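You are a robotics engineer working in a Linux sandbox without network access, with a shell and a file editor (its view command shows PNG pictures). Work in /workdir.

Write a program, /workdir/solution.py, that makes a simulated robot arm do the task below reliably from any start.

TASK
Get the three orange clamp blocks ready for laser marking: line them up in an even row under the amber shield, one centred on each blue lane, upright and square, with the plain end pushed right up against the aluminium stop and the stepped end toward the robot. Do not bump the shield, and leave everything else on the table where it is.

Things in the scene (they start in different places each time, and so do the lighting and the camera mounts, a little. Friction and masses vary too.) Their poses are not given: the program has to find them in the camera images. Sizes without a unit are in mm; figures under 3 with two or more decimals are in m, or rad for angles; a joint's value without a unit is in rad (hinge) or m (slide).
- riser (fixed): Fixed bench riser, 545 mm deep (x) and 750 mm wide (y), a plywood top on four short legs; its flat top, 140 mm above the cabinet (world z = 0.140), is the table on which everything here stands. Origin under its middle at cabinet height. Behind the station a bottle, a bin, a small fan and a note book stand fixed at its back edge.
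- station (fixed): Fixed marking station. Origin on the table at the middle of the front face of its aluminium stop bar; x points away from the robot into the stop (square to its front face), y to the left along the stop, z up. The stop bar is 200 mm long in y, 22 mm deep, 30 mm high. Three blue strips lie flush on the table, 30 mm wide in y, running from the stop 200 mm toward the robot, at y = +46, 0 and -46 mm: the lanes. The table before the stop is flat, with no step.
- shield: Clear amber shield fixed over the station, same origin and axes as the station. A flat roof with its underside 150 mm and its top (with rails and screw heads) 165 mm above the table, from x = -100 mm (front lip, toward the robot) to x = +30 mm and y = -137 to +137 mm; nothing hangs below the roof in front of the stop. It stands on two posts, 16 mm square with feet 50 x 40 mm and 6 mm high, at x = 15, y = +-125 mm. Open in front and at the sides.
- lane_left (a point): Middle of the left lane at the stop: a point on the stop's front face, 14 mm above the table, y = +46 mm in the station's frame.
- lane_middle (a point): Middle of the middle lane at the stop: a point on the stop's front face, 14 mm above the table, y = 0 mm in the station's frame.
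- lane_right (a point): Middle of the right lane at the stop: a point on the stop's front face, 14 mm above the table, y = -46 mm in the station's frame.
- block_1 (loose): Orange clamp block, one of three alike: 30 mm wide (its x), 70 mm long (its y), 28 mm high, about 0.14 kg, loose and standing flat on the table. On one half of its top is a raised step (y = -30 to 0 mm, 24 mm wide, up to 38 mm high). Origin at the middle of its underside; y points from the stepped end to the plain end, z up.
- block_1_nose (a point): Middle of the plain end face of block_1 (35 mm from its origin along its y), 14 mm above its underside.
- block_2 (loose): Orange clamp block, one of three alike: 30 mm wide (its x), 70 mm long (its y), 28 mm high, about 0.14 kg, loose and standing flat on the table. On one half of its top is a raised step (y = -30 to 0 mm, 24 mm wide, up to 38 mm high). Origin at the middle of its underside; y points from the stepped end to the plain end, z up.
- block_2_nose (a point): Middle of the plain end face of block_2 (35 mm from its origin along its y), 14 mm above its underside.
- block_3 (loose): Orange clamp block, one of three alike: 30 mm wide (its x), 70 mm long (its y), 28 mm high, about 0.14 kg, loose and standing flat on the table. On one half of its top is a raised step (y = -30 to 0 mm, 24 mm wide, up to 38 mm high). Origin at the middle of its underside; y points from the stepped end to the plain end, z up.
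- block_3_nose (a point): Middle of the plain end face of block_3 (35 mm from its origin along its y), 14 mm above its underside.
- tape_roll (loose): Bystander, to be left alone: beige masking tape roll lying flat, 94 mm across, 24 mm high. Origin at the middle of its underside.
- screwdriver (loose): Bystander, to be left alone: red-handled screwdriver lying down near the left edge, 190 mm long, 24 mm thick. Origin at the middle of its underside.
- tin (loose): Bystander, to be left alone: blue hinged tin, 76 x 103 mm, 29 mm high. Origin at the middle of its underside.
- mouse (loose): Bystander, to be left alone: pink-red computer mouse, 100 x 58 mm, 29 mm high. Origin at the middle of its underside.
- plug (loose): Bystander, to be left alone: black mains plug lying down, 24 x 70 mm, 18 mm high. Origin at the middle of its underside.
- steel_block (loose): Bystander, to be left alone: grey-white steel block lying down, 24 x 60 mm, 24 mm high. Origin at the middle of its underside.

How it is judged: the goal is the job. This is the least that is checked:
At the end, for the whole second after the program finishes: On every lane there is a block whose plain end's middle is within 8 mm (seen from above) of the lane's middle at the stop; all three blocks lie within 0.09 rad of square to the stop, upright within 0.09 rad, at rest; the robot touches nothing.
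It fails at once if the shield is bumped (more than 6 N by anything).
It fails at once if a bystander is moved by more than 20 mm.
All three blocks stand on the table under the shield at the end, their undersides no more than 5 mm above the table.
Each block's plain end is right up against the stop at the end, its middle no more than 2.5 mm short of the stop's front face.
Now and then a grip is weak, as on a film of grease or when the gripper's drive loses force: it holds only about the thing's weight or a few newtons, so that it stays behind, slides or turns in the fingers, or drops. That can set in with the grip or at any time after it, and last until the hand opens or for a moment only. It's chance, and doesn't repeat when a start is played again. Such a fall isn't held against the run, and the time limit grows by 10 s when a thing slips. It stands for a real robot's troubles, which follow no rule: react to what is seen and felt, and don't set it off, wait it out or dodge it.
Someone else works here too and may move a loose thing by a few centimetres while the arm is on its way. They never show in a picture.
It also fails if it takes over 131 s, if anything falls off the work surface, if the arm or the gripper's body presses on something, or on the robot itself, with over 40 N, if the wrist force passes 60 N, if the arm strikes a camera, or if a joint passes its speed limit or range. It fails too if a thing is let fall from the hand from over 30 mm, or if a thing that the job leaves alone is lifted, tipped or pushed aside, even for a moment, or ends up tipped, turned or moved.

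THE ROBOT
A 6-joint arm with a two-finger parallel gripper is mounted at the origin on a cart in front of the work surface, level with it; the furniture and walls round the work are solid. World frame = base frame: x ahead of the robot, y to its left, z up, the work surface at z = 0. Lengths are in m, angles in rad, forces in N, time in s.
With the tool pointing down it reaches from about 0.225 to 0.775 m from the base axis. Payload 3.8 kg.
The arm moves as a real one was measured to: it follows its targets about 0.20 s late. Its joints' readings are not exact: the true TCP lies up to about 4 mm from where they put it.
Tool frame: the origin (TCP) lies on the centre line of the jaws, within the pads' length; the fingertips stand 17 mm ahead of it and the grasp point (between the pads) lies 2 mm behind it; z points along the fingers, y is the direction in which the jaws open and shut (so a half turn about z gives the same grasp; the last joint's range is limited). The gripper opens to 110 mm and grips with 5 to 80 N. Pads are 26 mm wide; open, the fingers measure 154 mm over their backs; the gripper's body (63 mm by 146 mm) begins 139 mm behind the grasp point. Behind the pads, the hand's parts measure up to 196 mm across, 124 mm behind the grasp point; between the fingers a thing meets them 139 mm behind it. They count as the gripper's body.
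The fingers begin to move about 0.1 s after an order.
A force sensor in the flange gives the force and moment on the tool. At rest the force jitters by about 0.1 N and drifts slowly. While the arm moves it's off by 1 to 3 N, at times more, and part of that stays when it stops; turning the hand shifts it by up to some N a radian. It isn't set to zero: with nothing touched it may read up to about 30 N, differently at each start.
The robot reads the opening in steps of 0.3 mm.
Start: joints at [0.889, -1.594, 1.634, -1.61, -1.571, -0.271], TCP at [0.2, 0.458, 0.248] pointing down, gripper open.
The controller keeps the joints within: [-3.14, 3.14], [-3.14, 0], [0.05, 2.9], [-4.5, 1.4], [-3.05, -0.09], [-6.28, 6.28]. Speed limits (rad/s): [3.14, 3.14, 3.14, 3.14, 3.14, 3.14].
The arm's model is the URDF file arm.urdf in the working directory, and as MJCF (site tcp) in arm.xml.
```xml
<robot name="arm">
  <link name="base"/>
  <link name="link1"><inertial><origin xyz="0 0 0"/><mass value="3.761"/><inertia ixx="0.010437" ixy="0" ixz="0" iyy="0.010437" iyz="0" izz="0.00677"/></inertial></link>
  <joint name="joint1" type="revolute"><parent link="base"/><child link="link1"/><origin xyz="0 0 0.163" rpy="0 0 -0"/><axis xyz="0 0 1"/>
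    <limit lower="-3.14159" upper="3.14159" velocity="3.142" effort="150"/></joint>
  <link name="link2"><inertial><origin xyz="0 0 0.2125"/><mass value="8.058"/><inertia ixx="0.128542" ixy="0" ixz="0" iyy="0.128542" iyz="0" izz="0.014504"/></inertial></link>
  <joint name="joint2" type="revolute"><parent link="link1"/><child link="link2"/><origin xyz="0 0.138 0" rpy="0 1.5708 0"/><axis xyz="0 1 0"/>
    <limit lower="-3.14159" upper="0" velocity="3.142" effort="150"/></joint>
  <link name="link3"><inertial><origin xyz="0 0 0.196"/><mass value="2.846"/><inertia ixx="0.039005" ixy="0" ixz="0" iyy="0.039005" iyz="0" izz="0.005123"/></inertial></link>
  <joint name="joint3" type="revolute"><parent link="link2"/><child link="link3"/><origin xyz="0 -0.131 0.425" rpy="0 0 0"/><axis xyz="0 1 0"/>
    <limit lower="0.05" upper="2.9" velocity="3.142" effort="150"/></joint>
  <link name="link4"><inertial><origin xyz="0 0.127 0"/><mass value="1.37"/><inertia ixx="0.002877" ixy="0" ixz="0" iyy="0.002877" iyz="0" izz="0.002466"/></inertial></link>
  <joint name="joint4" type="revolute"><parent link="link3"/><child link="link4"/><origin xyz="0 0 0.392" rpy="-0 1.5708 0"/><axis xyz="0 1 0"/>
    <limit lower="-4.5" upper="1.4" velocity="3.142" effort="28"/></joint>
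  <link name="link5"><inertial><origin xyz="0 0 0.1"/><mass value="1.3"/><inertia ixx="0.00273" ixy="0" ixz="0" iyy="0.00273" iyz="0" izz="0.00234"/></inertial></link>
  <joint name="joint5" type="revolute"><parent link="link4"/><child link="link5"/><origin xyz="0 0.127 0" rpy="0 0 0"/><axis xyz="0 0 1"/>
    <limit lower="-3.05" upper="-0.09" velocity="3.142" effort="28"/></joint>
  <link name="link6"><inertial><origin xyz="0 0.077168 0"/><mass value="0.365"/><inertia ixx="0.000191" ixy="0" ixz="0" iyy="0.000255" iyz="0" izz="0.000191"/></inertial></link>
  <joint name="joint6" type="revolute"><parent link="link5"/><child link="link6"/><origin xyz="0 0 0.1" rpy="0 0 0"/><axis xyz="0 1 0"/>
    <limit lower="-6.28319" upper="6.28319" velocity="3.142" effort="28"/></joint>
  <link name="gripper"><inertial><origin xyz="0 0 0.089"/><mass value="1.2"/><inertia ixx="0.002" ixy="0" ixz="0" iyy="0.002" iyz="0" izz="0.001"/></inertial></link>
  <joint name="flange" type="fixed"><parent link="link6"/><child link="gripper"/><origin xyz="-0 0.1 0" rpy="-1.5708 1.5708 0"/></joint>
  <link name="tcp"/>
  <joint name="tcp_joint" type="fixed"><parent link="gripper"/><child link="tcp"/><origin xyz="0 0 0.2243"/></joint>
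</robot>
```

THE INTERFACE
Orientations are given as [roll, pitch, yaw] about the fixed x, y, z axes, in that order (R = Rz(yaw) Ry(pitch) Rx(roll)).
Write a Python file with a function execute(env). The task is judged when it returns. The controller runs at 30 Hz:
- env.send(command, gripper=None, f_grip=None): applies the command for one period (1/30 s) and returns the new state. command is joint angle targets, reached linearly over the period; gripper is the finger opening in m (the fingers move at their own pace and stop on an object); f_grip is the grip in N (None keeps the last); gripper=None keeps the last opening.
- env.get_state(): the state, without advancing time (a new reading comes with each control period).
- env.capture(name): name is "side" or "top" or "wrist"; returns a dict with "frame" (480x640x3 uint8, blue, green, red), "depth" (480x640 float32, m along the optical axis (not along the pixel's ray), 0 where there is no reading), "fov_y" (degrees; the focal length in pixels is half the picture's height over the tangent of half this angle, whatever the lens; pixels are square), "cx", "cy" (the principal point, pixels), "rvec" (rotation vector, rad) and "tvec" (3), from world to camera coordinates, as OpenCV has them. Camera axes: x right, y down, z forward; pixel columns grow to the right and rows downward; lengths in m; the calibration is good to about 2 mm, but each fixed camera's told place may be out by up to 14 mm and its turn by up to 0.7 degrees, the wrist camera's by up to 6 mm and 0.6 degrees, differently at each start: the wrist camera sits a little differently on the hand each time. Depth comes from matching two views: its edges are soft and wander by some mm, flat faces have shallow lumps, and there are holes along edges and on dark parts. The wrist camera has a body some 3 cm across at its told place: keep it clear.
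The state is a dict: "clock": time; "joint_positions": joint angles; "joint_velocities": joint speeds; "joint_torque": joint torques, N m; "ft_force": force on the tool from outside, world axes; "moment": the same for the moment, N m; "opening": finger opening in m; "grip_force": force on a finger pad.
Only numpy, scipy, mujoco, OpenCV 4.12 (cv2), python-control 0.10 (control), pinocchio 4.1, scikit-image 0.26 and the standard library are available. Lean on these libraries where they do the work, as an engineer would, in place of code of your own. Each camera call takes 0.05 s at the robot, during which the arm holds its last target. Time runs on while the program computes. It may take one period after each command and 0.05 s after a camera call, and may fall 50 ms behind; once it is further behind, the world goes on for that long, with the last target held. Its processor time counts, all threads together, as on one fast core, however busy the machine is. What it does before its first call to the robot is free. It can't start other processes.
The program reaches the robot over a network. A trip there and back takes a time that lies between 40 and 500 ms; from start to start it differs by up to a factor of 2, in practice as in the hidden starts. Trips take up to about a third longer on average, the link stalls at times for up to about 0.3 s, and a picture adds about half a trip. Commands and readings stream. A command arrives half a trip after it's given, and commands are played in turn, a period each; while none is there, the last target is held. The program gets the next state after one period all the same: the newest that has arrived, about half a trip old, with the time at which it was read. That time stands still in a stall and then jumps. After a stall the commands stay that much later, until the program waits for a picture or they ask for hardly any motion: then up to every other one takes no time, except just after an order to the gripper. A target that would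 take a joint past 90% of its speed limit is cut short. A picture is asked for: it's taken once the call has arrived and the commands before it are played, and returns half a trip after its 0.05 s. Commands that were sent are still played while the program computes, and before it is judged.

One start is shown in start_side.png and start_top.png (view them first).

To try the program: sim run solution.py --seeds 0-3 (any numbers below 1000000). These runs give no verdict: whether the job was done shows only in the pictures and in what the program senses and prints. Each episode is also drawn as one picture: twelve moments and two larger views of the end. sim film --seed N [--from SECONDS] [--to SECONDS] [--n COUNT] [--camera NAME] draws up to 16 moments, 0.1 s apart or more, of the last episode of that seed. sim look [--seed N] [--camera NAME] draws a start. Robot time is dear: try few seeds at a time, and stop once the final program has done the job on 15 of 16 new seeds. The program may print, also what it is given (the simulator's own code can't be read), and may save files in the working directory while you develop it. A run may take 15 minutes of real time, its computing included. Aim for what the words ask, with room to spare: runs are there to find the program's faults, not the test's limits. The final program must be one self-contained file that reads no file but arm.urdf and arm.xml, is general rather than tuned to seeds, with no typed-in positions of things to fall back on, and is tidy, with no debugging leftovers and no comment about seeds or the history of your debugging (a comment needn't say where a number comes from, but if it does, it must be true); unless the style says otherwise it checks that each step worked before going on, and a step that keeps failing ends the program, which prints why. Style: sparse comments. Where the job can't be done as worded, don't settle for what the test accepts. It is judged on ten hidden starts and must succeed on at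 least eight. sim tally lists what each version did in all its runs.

View /workdir/start_side.png

View /workdir/start_top.png

```bash
cd /workdir; ls -la; cat arm.xml; sim --help; nproc; python -V
```

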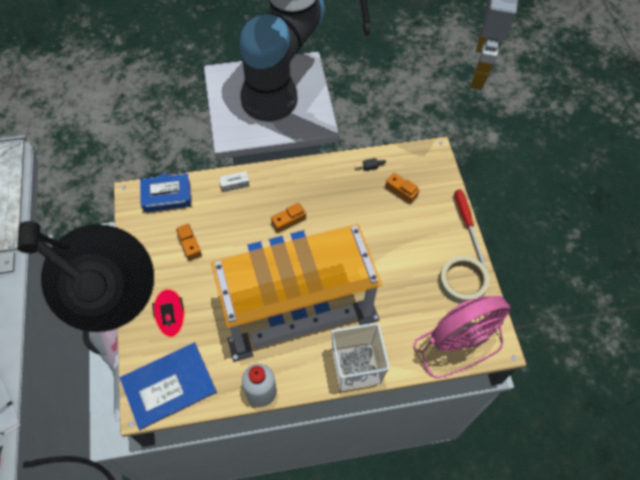

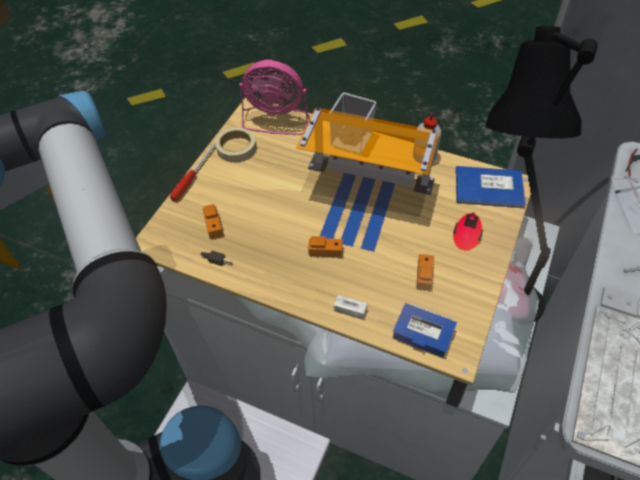

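```text
total 796
drwxr-xr-x  3 agent agent   4096 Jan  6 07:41 .
drwxr-xr-x 23 root  root    4096 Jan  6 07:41 ..
-rw-r--r--  1 agent agent   2853 Jan  1  1970 arm.urdf
-rw-r--r--  1 agent agent   1907 Jan  1  1970 arm.xml
drwxr-xr-x  2 agent agent   4096 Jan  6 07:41 pics
-rw-r--r--  1 agent agent 411196 Jan  1  1970 start_side.png
-rw-r--r--  1 agent agent 377300 Jan  1  1970 start_top.png
<mujoco model="arm">
  <compiler angle="radian" eulerseq="XYZ"/>
  <worldbody>
    <body name="link1" pos="0 0 0.163" euler="0 0 -0">
      <joint name="joint1" axis="0 0 1" range="-3.14159 3.14159" armature="2.93"/>
      <inertial pos="0 0 0" mass="3.761" fullinertia="0.010437 0.010437 0.00677 0 0 0"/>
      <body name="link2" pos="0 0.138 0" euler="0 1.5708 0">
        <joint name="joint2" axis="0 1 0" range="-3.14159 0" armature="2.94"/>
        <inertial pos="0 0 0.2125" mass="8.058" fullinertia="0.128542 0.128542 0.014504 0 0 0"/>
        <body name="link3" pos="0 -0.131 0.425" euler="0 0 0">
          <joint name="joint3" axis="0 1 0" range="0.05 2.9" armature="2.6"/>
          <inertial pos="0 0 0.196" mass="2.846" fullinertia="0.039005 0.039005 0.005123 0 0 0"/>
          <body name="link4" pos="0 0 0.392" euler="-0 1.5708 0">
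            <joint name="joint4" axis="0 1 0" range="-4.5 1.4" armature="0.307"/>
            <inertial pos="0 0.127 0" mass="1.37" fullinertia="0.002877 0.002877 0.002466 0 0 0"/>
            <body name="link5" pos="0 0.127 0" euler="0 0 0">
              <joint name="joint5" axis="0 0 1" range="-3.05 -0.09" armature="0.302"/>
              <inertial pos="0 0 0.1" mass="1.3" fullinertia="0.00273 0.00273 0.00234 0 0 0"/>
              <body name="link6" pos="0 0 0.1" euler="0 0 0">
                <joint name="joint6" axis="0 1 0" range="-6.28319 6.28319" armature="0.292"/>
                <inertial pos="0 0.077168 0" mass="0.365" fullinertia="0.000191 0.000255 0.000191 0 0 0"/>
                <body name="gripper" pos="-0 0.1 0" euler="-1.5708 1.5708 0">
                  <inertial pos="0 0 0.089" mass="1.2" diaginertia="0.002 0.002 0.001"/>
                  <site name="tcp" pos="0 0 0.2243"/>
                </body>
              </body>
            </body>
          </body>
        </body>
      </body>
    </body>
  </worldbody>
</mujoco>usage: sim [-h] {run,look,film,tally} ...

positional arguments:
  {run,look,film,tally}

options:
  -h, --help            show this help message and exit
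4
Python 3.13.15
```

```bash
cd /workdir; sim run --help; sim look --help; sim film --help; sim tally --help; ls pics; for s in 1 2 3; do sim look --seed $s; done; sim look --seed 1 --camera wrist
```

```text
usage: sim run [-h] [--seeds SEEDS] [--film] program

positional arguments:
  program

options:
  -h, --help     show this help message and exit
  --seeds SEEDS
  --film
usage: sim look [-h] [--seed SEED] [--camera CAMERA]

options:
  -h, --help       show this help message and exit
  --seed SEED
  --camera CAMERA
usage: sim film [-h] [--seed SEED] [--from START] [--to STOP] [--n N]
                [--camera CAMERA]

options:
  -h, --help       show this help message and exit
  --seed SEED
  --from START
  --to STOP
  --n N
  --camera CAMERA
usage: sim tally [-h] [program]

positional arguments:
  program

options:
  -h, --help  show this help message and exit
picture: /workdir/pics/look_1.png
picture: /workdir/pics/look_2.png
picture: /workdir/pics/look_3.png
picture: /workdir/pics/look_4.png
```

View /workdir/pics/look_1.png

View /workdir/pics/look_2.png

View /workdir/pics/look_3.png

View /workdir/pics/look_4.png

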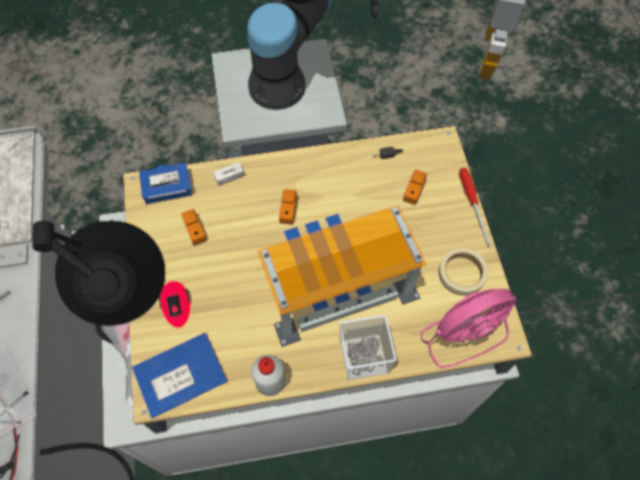

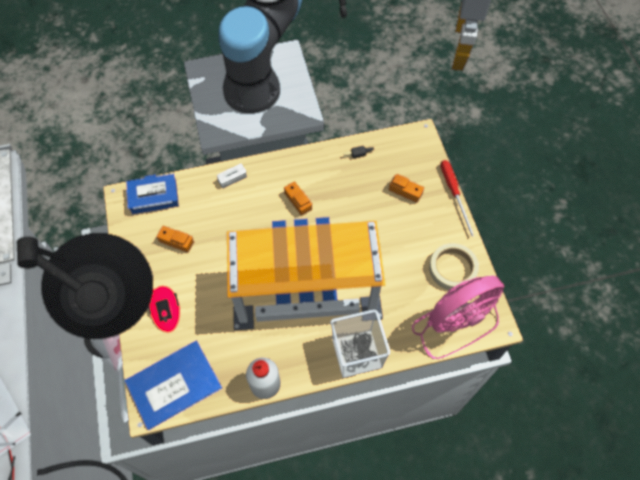

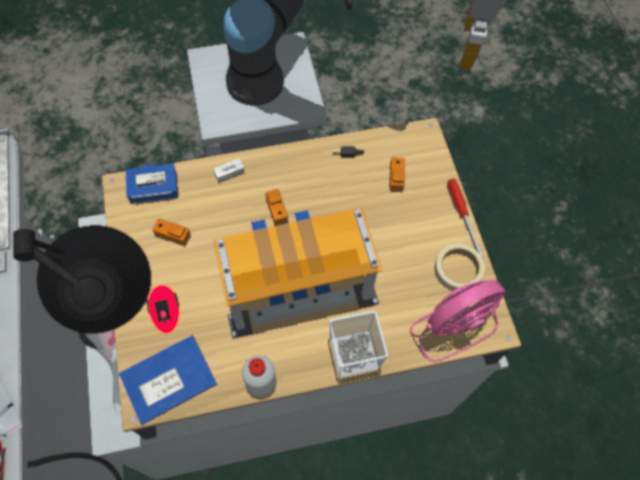

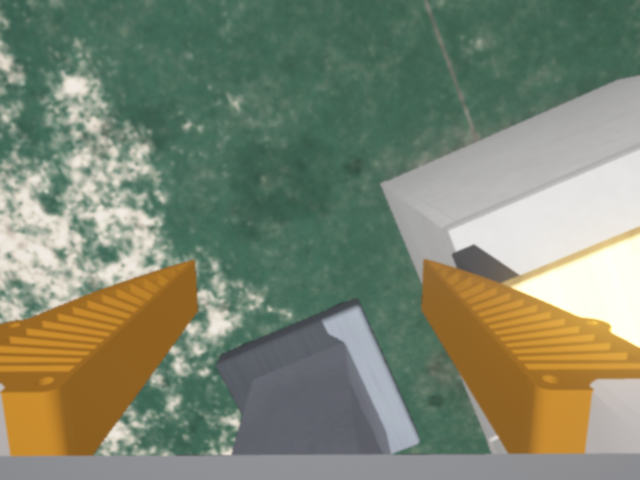

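```bash
cd /workdir; mkdir -p dev data; cat > dev/probe0.py <<'E'
import numpy as np, pickle, time
def execute(env):
    s=env.get_state(); print(s)
    out={}
    for n in ("side","top","wrist"):
        t=env.get_state()["clock"]
        out[n]=env.capture(n); print(n,t,env.get_state()["clock"],{k:v for k,v in out[n].items() if k not in("frame","depth")})
    q=np.array(s["joint_positions"])
    for i in range(30):
        s=env.send(q,gripper=0.0); print(round(s["clock"],3),s["opening"],s["grip_force"],np.round(s["ft_force"],2))
    for i in range(20): s=env.send(q)
    out["wrist_closed"]=env.capture("wrist")
    out["side_closed"]=env.capture("side")
    out["state"]=s
    pickle.dump(out,open("/workdir/data/p0_%d.pkl"%int(abs(out["top"]["tvec"][0])*1e5),"wb"))
E
sim run dev/probe0.py --seeds 1; ls data
```

```text
seed 1: ran (5.86 s)
  peaks (forces smoothed over 0.04 s; joint_speed as a share of its limit): {'wrist_N': 0.03, 'joint_speed': 0.0}
  printed:
    {'clock': 0.0, 'joint_positions': array([ 0.888696, -1.594296,  1.6338  , -1.610304, -1.5708  , -0.271296]), 'joint_velocities': array([-4.91774133e-04,  5.86051665e-04, -2.79912708e-03,  4.87208200e-06,
            2.88575699e-03,  2.79633795e-03]), 'joint_torque': array([ 7.26523520e-03, -2.35938377e+01, -2.45463011e+01, -2.80300162e+00,
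            3.85558600e-03,  5.43168954e-03]), 'ft_force': array([ 0.71883072, -4.99669937, -2.212875  ]), 'moment': array([ 0.01408203, -0.02025055,  0.06736603]), 'grip_force': 0.0, 'opening': 0.110484}
    side 0.0 0.3917 {'fov_y': 41.636549647232336, 'cx': 314.206929619337, 'cy': 240.0469055487289, 'rvec': array([ 2.10747466,  1.76808256, -0.4353522 ]), 'tvec': array([-0.09751287, -0.40419409,  1.6682173 ])}
    top 0.3917 0.9333 {'fov_y': 43.455243743887884, 'cx': 323.2890608048126, 'cy': 235.427444315206, 'rvec': array([ 2.14620355, -1.36550834,  0.4375001 ]), 'tvec': array([-0.17725768,  0.43849093,  1.09771405])}
    wrist 0.9333 1.5583 {'fov_y': 54.21724919073151, 'cx': 320.94789825712064, 'cy': 237.34752891574016, 'rvec': array([-2.88024138,  0.60206327,  0.06070203]), 'tvec': array([-0.0018397 ,  0.46437343,  0.55750749])}
    1.592 0.110484 0.0 [ 0.52 -4.92 -1.87]
    1.642 0.110484 0.0 [ 0.9  -4.76 -2.27]
    1.675 0.110484 0.0 [ 0.44 -4.99 -2.48]
    1.7 0.110484 0.0 [ 0.69 -4.94 -2.2 ]
    1.733 0.110484 0.0 [ 0.96 -4.77 -2.06]
    1.767 0.110484 0.0 [ 0.96 -4.95 -2.15]
    1.808 0.110484 0.0 [ 0.78 -4.83 -2.2 ]
    1.842 0.110484 0.0 [ 0.76 -4.92 -2.17]
    1.875 0.110484 0.0 [ 1.13 -5.07 -2.48]
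    1.883 0.110484 0.0 [ 0.45 -4.96 -2.15]
    1.917 0.110484 0.0 [ 0.43 -4.91 -2.55]
    1.95 0.110484 0.0 [ 0.8  -4.89 -2.27]
    1.992 0.110484 0.0 [ 0.69 -4.8  -2.36]
    2.025 0.110484 0.0 [ 0.64 -5.07 -2.19]
    2.042 0.108779 0.0 [ 0.7  -4.79 -2.19]
    2.075 0.10127699999999999 0.0 [ 0.75 -5.09 -2.33]
    2.108 0.090706 0.0 [ 0.62 -4.55 -2.48]
    2.175 0.065131 0.0 [ 0.73 -4.74 -1.83]
    2.208 0.051491 0.0 [ 0.83 -5.12 -2.12]
    2.242 0.03751 0.0 [ 0.84 -5.16 -1.94]
    2.275 0.023529 0.0 [ 0.83 -5.01 -2.1 ]
    2.3 0.014322 0.0 [ 1.09 -4.81 -2.4 ]
    2.317 0.009889 0.0 [ 0.94 -4.65 -2.1 ]
    2.35 0.005115 0.0 [ 0.75 -5.11 -2.28]
    2.383 0.002387 0.0 [ 0.94 -5.15 -2.32]
    2.417 0.001364 0.0 [ 0.76 -4.96 -2.19]
    2.45 0.000682 0.0 [ 0.73 -4.84 -2.13]
    2.508 0.000341 0.0 [ 0.52 -4.76 -2.24]
    2.542 0.000341 0.0 [ 0.69 -4.72 -2.33]
    2.575 0.000341 0.0 [ 0.74 -4.99 -2.11]
seed 1 drawn, picture: /workdir/pics/film_1_1.png
1 run
p0_17725.pkl
```

```bash
cd /workdir; cat > dev/a0.py <<'E'
import numpy as np,pickle,cv2,mujoco,glob
np.set_printoptions(precision=4,suppress=True)
d=pickle.load(open(glob.glob("data/p0_*")[0],"rb"))
m=mujoco.MjModel.from_xml_path("arm.xml");D=mujoco.MjData(m)
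D.qpos[:]=d["state"]["joint_positions"];mujoco.mj_kinematics(m,D)
p=D.site_xpos[0];R=D.site_xmat[0].reshape(3,3);print(p,R)
def cloud(c):
    f=240/np.tan(np.radians(c["fov_y"])/2);v,u=np.mgrid[:480,:640];z=c["depth"]
    P=np.stack([(u-c["cx"])/f*z,(v-c["cy"])/f*z,z],-1);Rc=cv2.Rodrigues(c["rvec"])[0]
    return (P-c["tvec"])@Rc
for n in("side","top","wrist"):
    c=d[n];Rc=cv2.Rodrigues(c["rvec"])[0];pc=-Rc.T@c["tvec"];print(n,pc)
print("cam in tool",R.T@(pc-p),R.T@Rc.T)
rows=[]
for n in("side","top","wrist","wrist_closed"):
    c=d[n];P=cloud(c)
    h=(P[...,2]-.12)/.2 if n in("side","top") else (c["depth"]-.05)/.3
    im=cv2.applyColorMap((np.clip(h,0,1)*255).astype(np.uint8),cv2.COLORMAP_TURBO);im[c["depth"]==0]=0
    rows.append(np.hstack([c["frame"],im]))
cv2.imwrite("pics/a.png",np.vstack(rows[:2]));cv2.imwrite("pics/b.png",np.vstack(rows[2:]))
import matplotlib
E
python dev/a0.py
```

View /workdir/pics/a.png

View /workdir/pics/b.png

View /workdir/pics/film_1_1.png

```text
[0.1997 0.4584 0.2481] [[-0.3994 -0.9168 -0.    ]
 [-0.9168  0.3994 -0.    ]
 [ 0.      0.     -1.    ]]
side [ 1.1226 -0.087   1.2992]
top [-0.2015 -0.3187  1.1343]
wrist [0.2287 0.519  0.4526]
cam in tool [-0.0671 -0.0024 -0.2045] [[ 0.0013  0.9795  0.2013]
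 [-1.      0.0013 -0.0001]
 [-0.0004 -0.2013  0.9795]]
```

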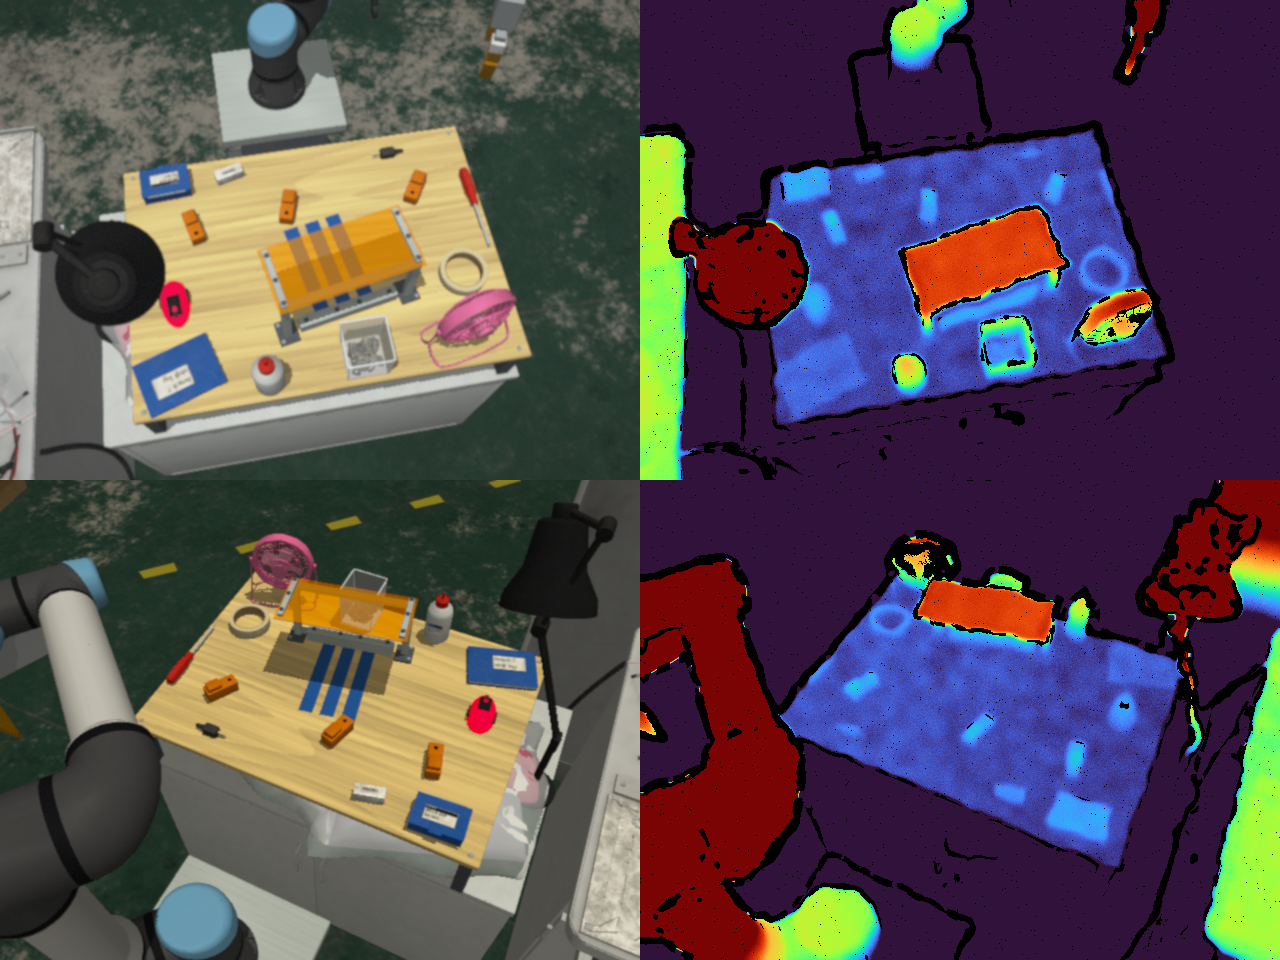

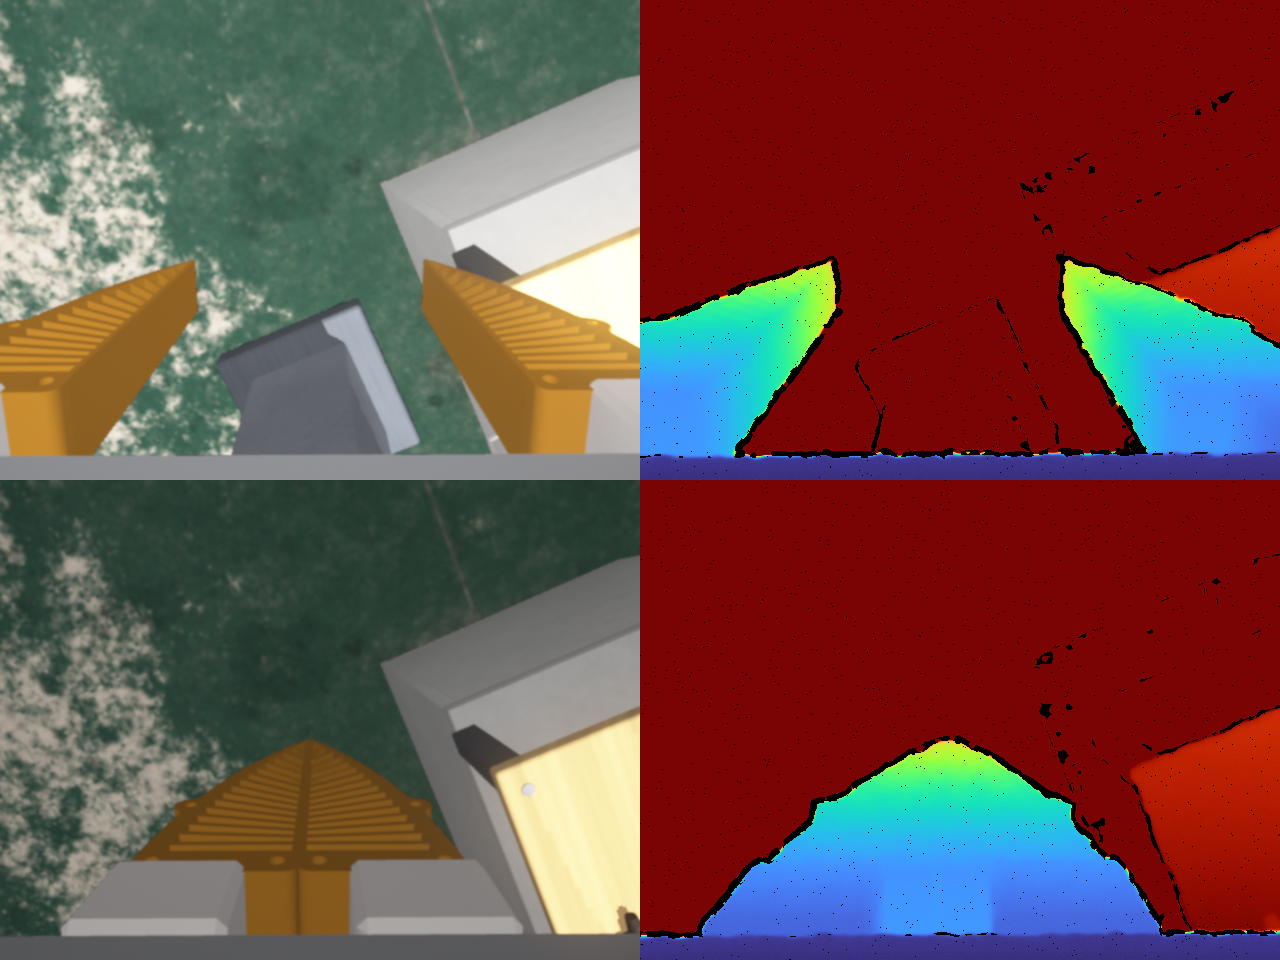

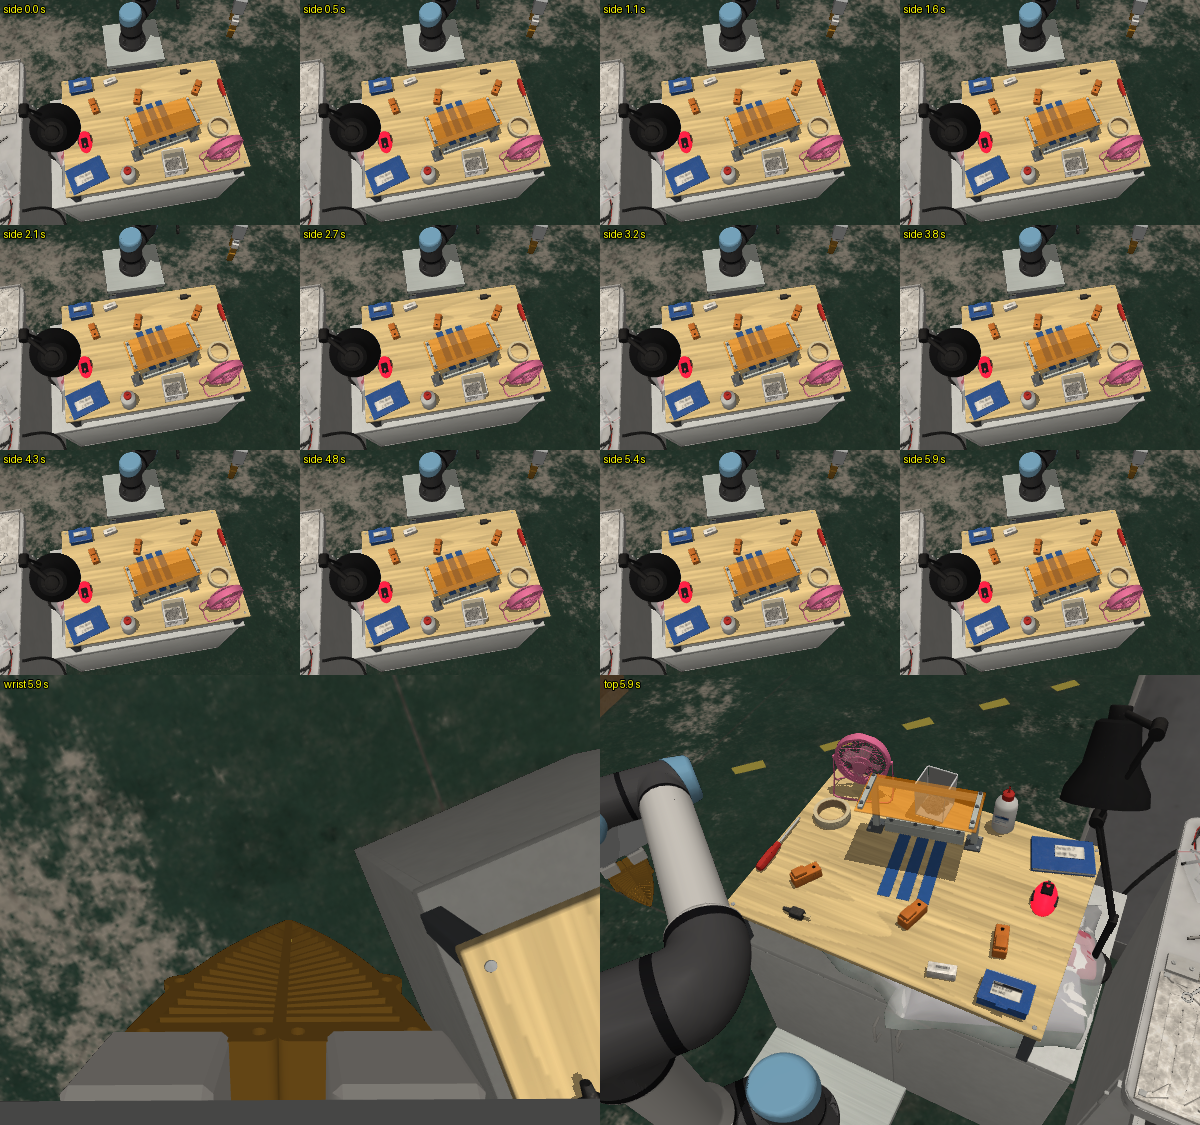

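```bash
cd /workdir; cat > dev/a1.py <<'E'
exec(open("dev/a0.py").read())
import matplotlib.pyplot as plt
fig,ax=plt.subplots(2,3,figsize=(19,13))
for i,n in enumerate(("wrist","wrist_closed")):
    c=d[n];P=cloud(c);k=(c["depth"]>0)&(c["depth"]<.26);T=(P[k]-p)@R*1000;col=c["frame"][k][:,::-1]/255
    ax[i,0].scatter(T[:,1],T[:,2],c=T[:,0],s=.3,vmin=-35,vmax=20,cmap="turbo");ax[i,1].scatter(T[:,0],T[:,2],c=col,s=.3)
for i,n in enumerate(("side","top")):
    c=d[n];P=cloud(c);k=(c["depth"]>0)&(P[...,2]>.1)&(abs(P[...,1])<.7)&(P[...,0]>.1)&(P[...,0]<1);T=P[k];col=c["frame"][k][:,::-1]/255
    ax[i,2].scatter(T[:,0],T[:,1],c=col,s=2)
    k=(T[:,2]>.4)&(T[:,1]<-.1);print(T[k].min(0),T[k].max(0))
for a in ax.flat:a.set_aspect("equal");a.grid()
plt.tight_layout();plt.savefig("pics/a.png",dpi=80)
E
python dev/a1.py
```

View /workdir/pics/a.png

```text
[0.1997 0.4584 0.2481] [[-0.3994 -0.9168 -0.    ]
 [-0.9168  0.3994 -0.    ]
 [ 0.      0.     -1.    ]]
side [ 1.1226 -0.087   1.2992]
top [-0.2015 -0.3187  1.1343]
wrist [0.2287 0.519  0.4526]
cam in tool [-0.0671 -0.0024 -0.2045] [[ 0.0013  0.9795  0.2013]
 [-1.      0.0013 -0.0001]
 [-0.0004 -0.2013  0.9795]]
[ 0.5638 -0.4468  0.4004] [ 0.7788 -0.2575  0.5922]
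[ 0.6024 -0.39    0.4   ] [ 0.9995 -0.2414  0.587 ]
```

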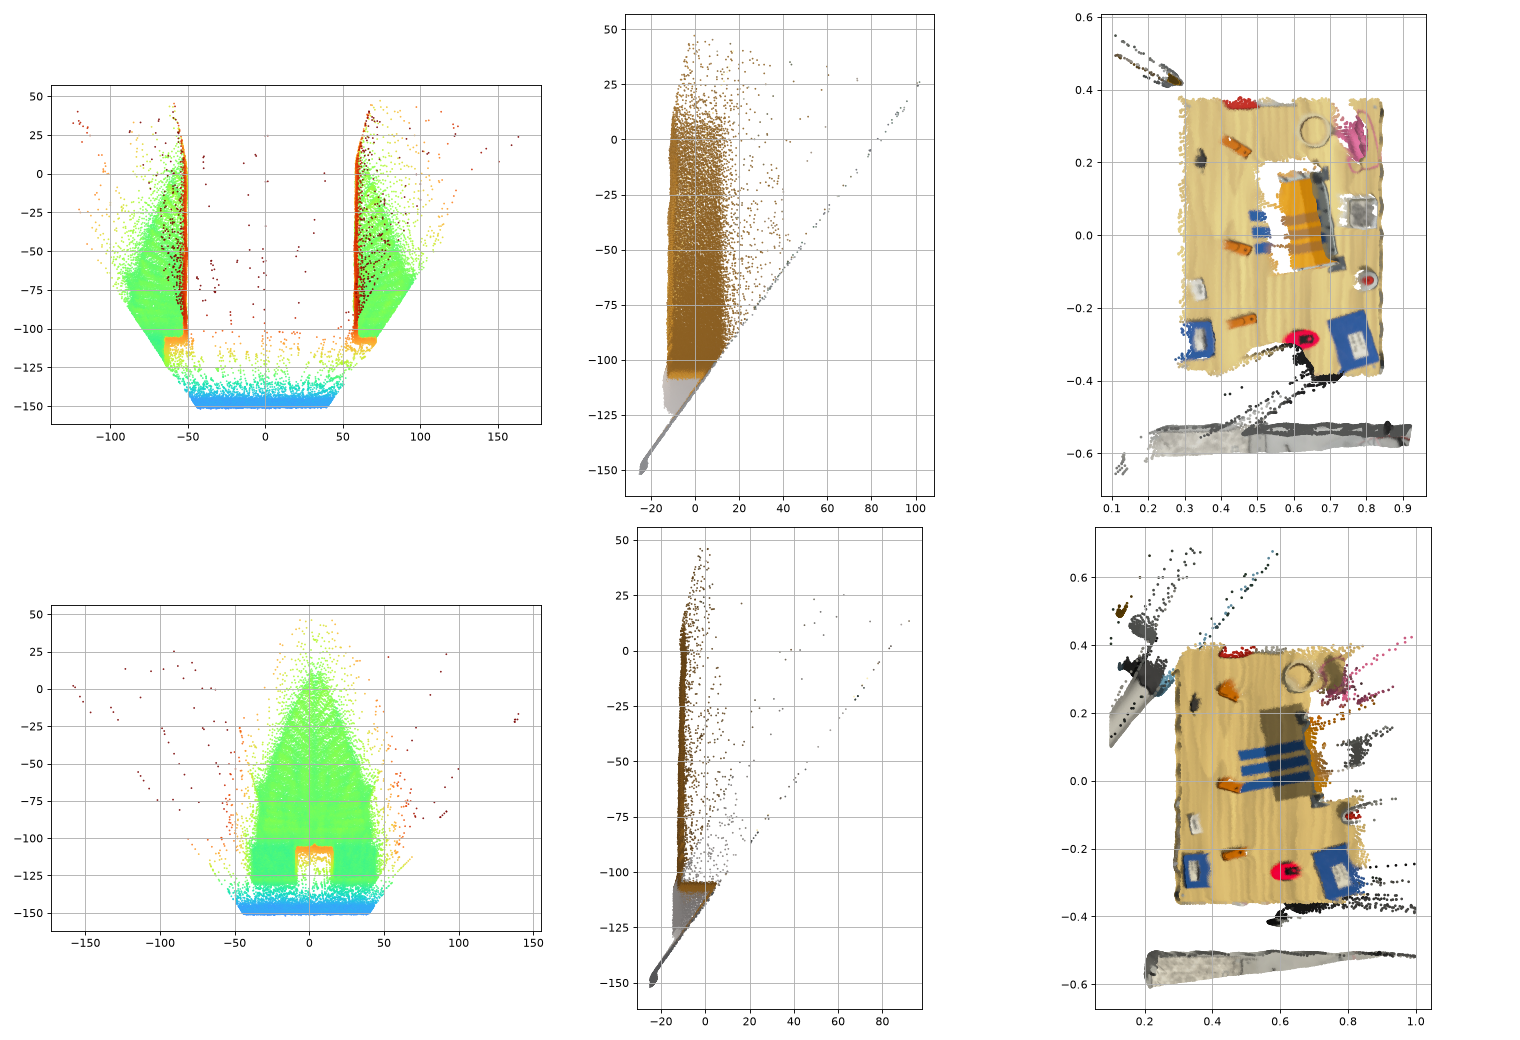

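```bash
cd /workdir; for s in 10 11 12 13 14 15 16 17 18 19 20 21; do sim look --seed $s --camera top; done >/tmp/l.txt; python - <<'E'
import cv2,numpy as np
fs=[l.split()[-1] for l in open('/tmp/l.txt')]
ims=[cv2.imread(f)[40:400,110:590] for f in fs]
cv2.imwrite('pics/a.png',np.vstack([np.hstack(ims[i:i+4]) for i in (0,4,8)]))
E
```

View /workdir/pics/a.png

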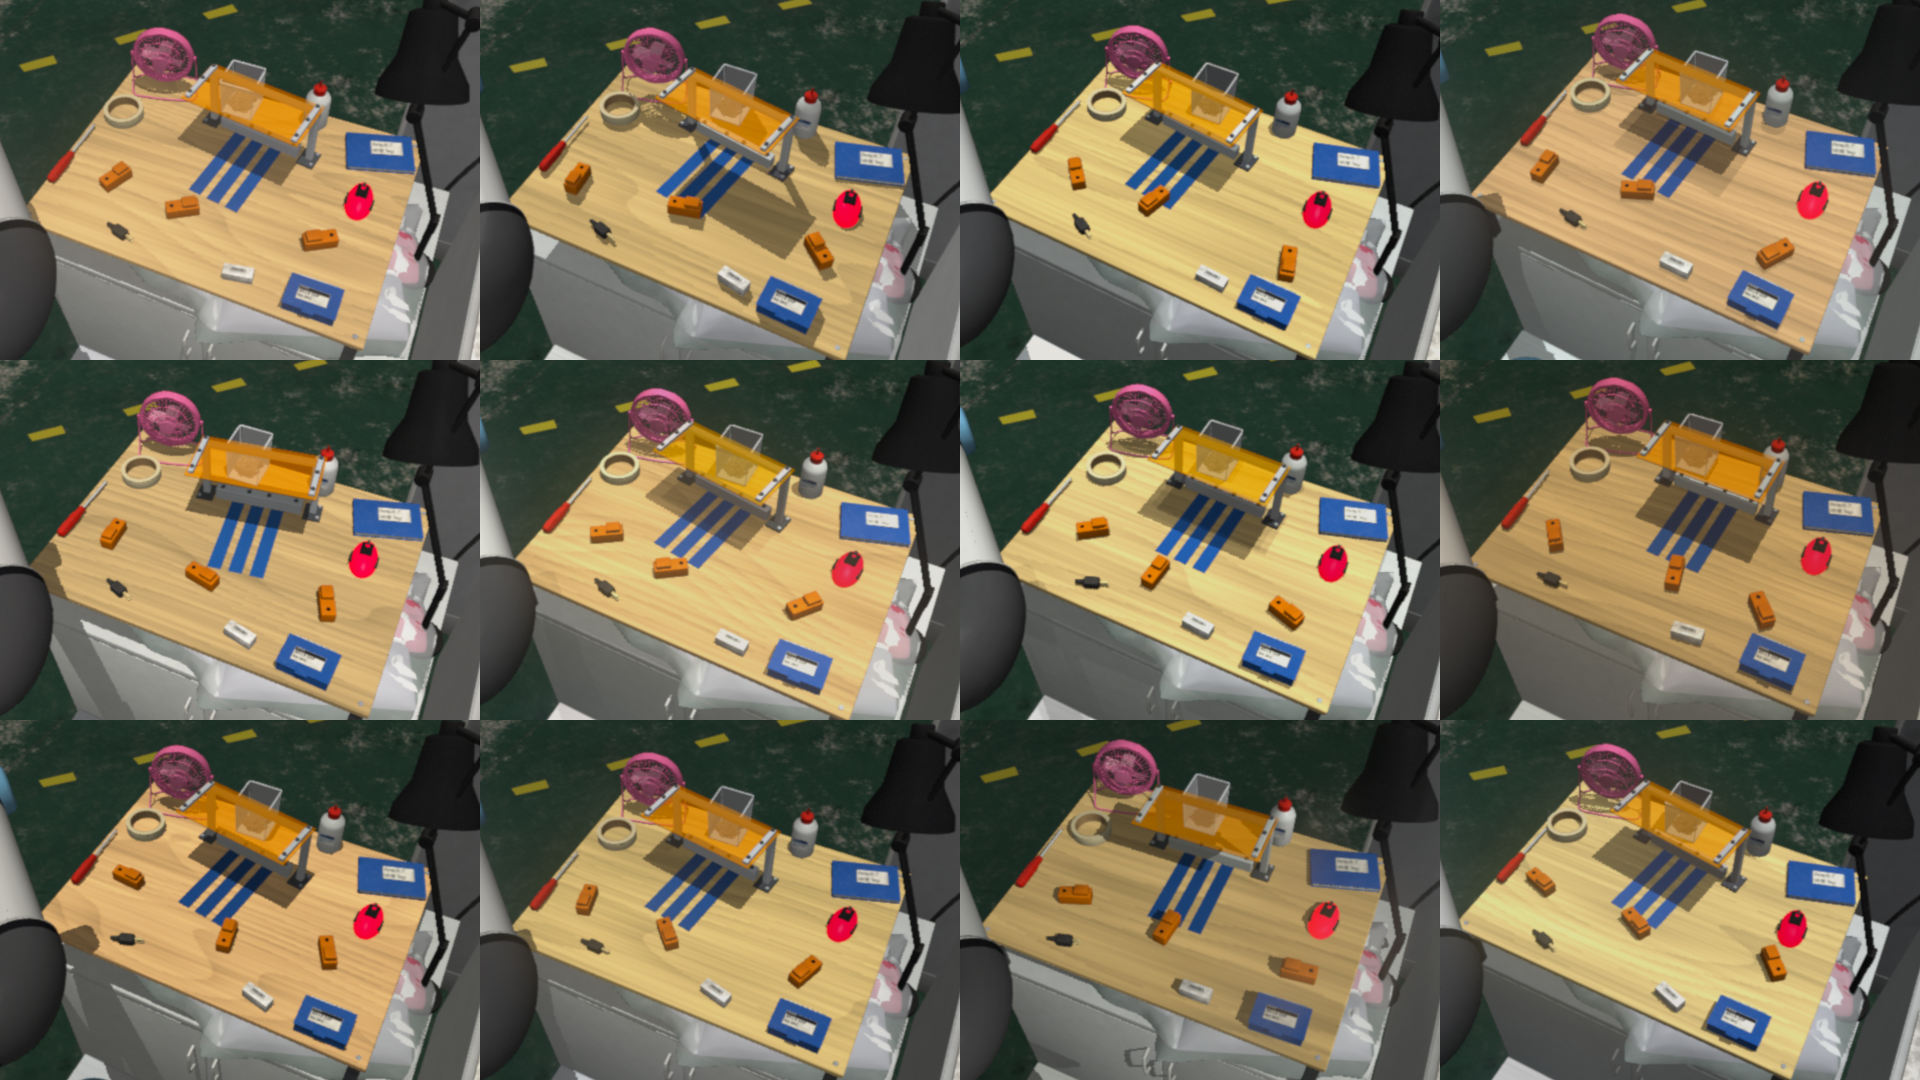

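```bash
cd /workdir; cat > dev/probe1.py <<'E'
import numpy as np, pickle, cv2, mujoco
from scipy.spatial.transform import Rotation as Rot, Slerp
m=mujoco.MjModel.from_xml_path("arm.xml");D=mujoco.MjData(m)
def fk(q):
    D.qpos[:]=q;mujoco.mj_kinematics(m,D);return D.site_xpos[0].copy(),D.site_xmat[0].reshape(3,3).copy()
def ik(q,p,R):
    q=q.copy();J=np.zeros((6,6))
    for _ in range(20):
        a,B=fk(q);e=np.r_[p-a,cv2.Rodrigues(R@B.T)[0].ravel()]
        if abs(e).max()<1e-5:break
        mujoco.mj_comPos(m,D);mujoco.mj_jacSite(m,D,J[:3],J[3:],0);q+=np.linalg.solve(J,e)
    return q
def tool(yaw,tilt): return (Rot.from_euler("z",yaw)*Rot.from_euler("y",-tilt)*Rot.from_euler("x",np.pi)).as_matrix()
def cloud(c):
    f=240/np.tan(np.radians(c["fov_y"])/2);v,u=np.mgrid[:480,:640];z=c["depth"]
    P=np.stack([(u-c["cx"])/f*z,(v-c["cy"])/f*z,z],-1);Rc=cv2.Rodrigues(c["rvec"])[0]
    return (P-c["tvec"])@Rc
def execute(env):
    out={};log=[]
    q=[np.array(env.get_state()["joint_positions"])]
    def send(qq,**k):
        q[0]=qq;s=env.send(qq,**k);log.append((qq,s));return s
    def move(p,R,T,**k):
        p0,R0=fk(q[0]);S=Slerp([0,1],Rot.from_matrix([R0,R]));n=int(T*30)
        for i in range(1,n+1):
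            t=i/n;s=t**3*(10-15*t+6*t*t);send(ik(q[0],p0+(np.array(p)-p0)*s,S(min(s,1)).as_matrix()),**k)
    def shot(n,c="wrist"):
        for _ in range(15):send(q[0])
        out[n]=env.capture(c);out[n]["q"]=env.get_state()["joint_positions"];out[n]["qc"]=q[0];out[n]["open"]=env.get_state()["opening"]
    shot("top","top");shot("side","side");shot("w0")
    c=out["top"];P=cloud(c);f=c["frame"].astype(float)+1
    tb=(abs(P[...,2]-.14)<.015)&(c["depth"]>0)
    bl=tb&(f[...,0]>1.3*f[...,2])&(abs(P[...,1])<.17)&(P[...,0]>.42)
    X=P[bl][:,:2];mu=X.mean(0);a=np.linalg.svd(X-mu,full_matrices=False)[2][0];a*=np.sign(a[0]);yaw=np.arctan2(a[1],a[0]);o=mu+.1*a
    print(o,yaw)
    og=(P[...,2]>.15)&(P[...,2]<.2)&(f[...,2]>1.5*f[...,1])&(f[...,1]>1.4*f[...,0])
    n,lab,st,_=cv2.connectedComponentsWithStats(og.astype(np.uint8))
    B=[P[lab==i].mean(0) for i in np.argsort(-st[:,4])[1:4]];B.sort(key=lambda b:-b[1]);print(B)
    p0,R0=fk(q[0]);move([.3,.35,.30],tool(-1.2,0),1.5)
    move([B[0][0],B[0][1],.21],tool(0,0),1.8);shot("b0")
    move([*(o-.23*a),.27],tool(yaw,0),1.8);shot("survey")
    move([min(B[1][0],o[0]-.22),B[1][1],.21],tool(yaw,0),1.3,gripper=.07);shot("b1")
    move([B[2][0]-.01,B[2][1],.21],tool(-.5,0),1.8);shot("b2")
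    move([*(o-.2*a),.23],tool(yaw,.785),2.5,gripper=.11);shot("t0")
    move([*(o-.15*a),.21],tool(yaw,.785),1.5);shot("t1");shot("top2","top")
    out["log"]=log
    pickle.dump(out,open("/workdir/data/p1_%d.pkl"%int(abs(out["top"]["tvec"][0])*1e5),"wb"))
E
sim run dev/probe1.py --seeds 20; sim run dev/probe1.py --seeds 18; ls -t data
```

```text
seed 20: ran (22.98 s)
  peaks (forces smoothed over 0.04 s; joint_speed as a share of its limit): {'wrist_N': 0.73, 'joint_speed': 0.5}; upsets: ['block_1 was moved 26 mm at 5.7 s']
  printed:
    [ 0.67845165 -0.00446921] 0.009290758710561673
    [array([0.45029686, 0.21105944, 0.16825868]), array([ 0.45176547, -0.00236592,  0.16797141]), array([ 0.45965947, -0.27954614,  0.17186741])]
seed 20 drawn, picture: /workdir/pics/film_2_20.png
1 run
seed 18: ran (25.12 s)
  peaks (forces smoothed over 0.04 s; joint_speed as a share of its limit): {'wrist_N': 0.8, 'joint_speed': 0.49}; upsets: ['block_1 was moved 35 mm at 12.4 s']
  printed:
    [0.68664858 0.03039124] -0.19588773091931203
    [array([0.50399726, 0.24959729, 0.15932001]), array([ 0.45365719, -0.02110272,  0.15636063]), array([ 0.5025949 , -0.21986225,  0.15872905])]
seed 18 drawn, picture: /workdir/pics/film_3_18.png
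1 run
p1_18827.pkl
p1_20214.pkl
p0_17725.pkl
```

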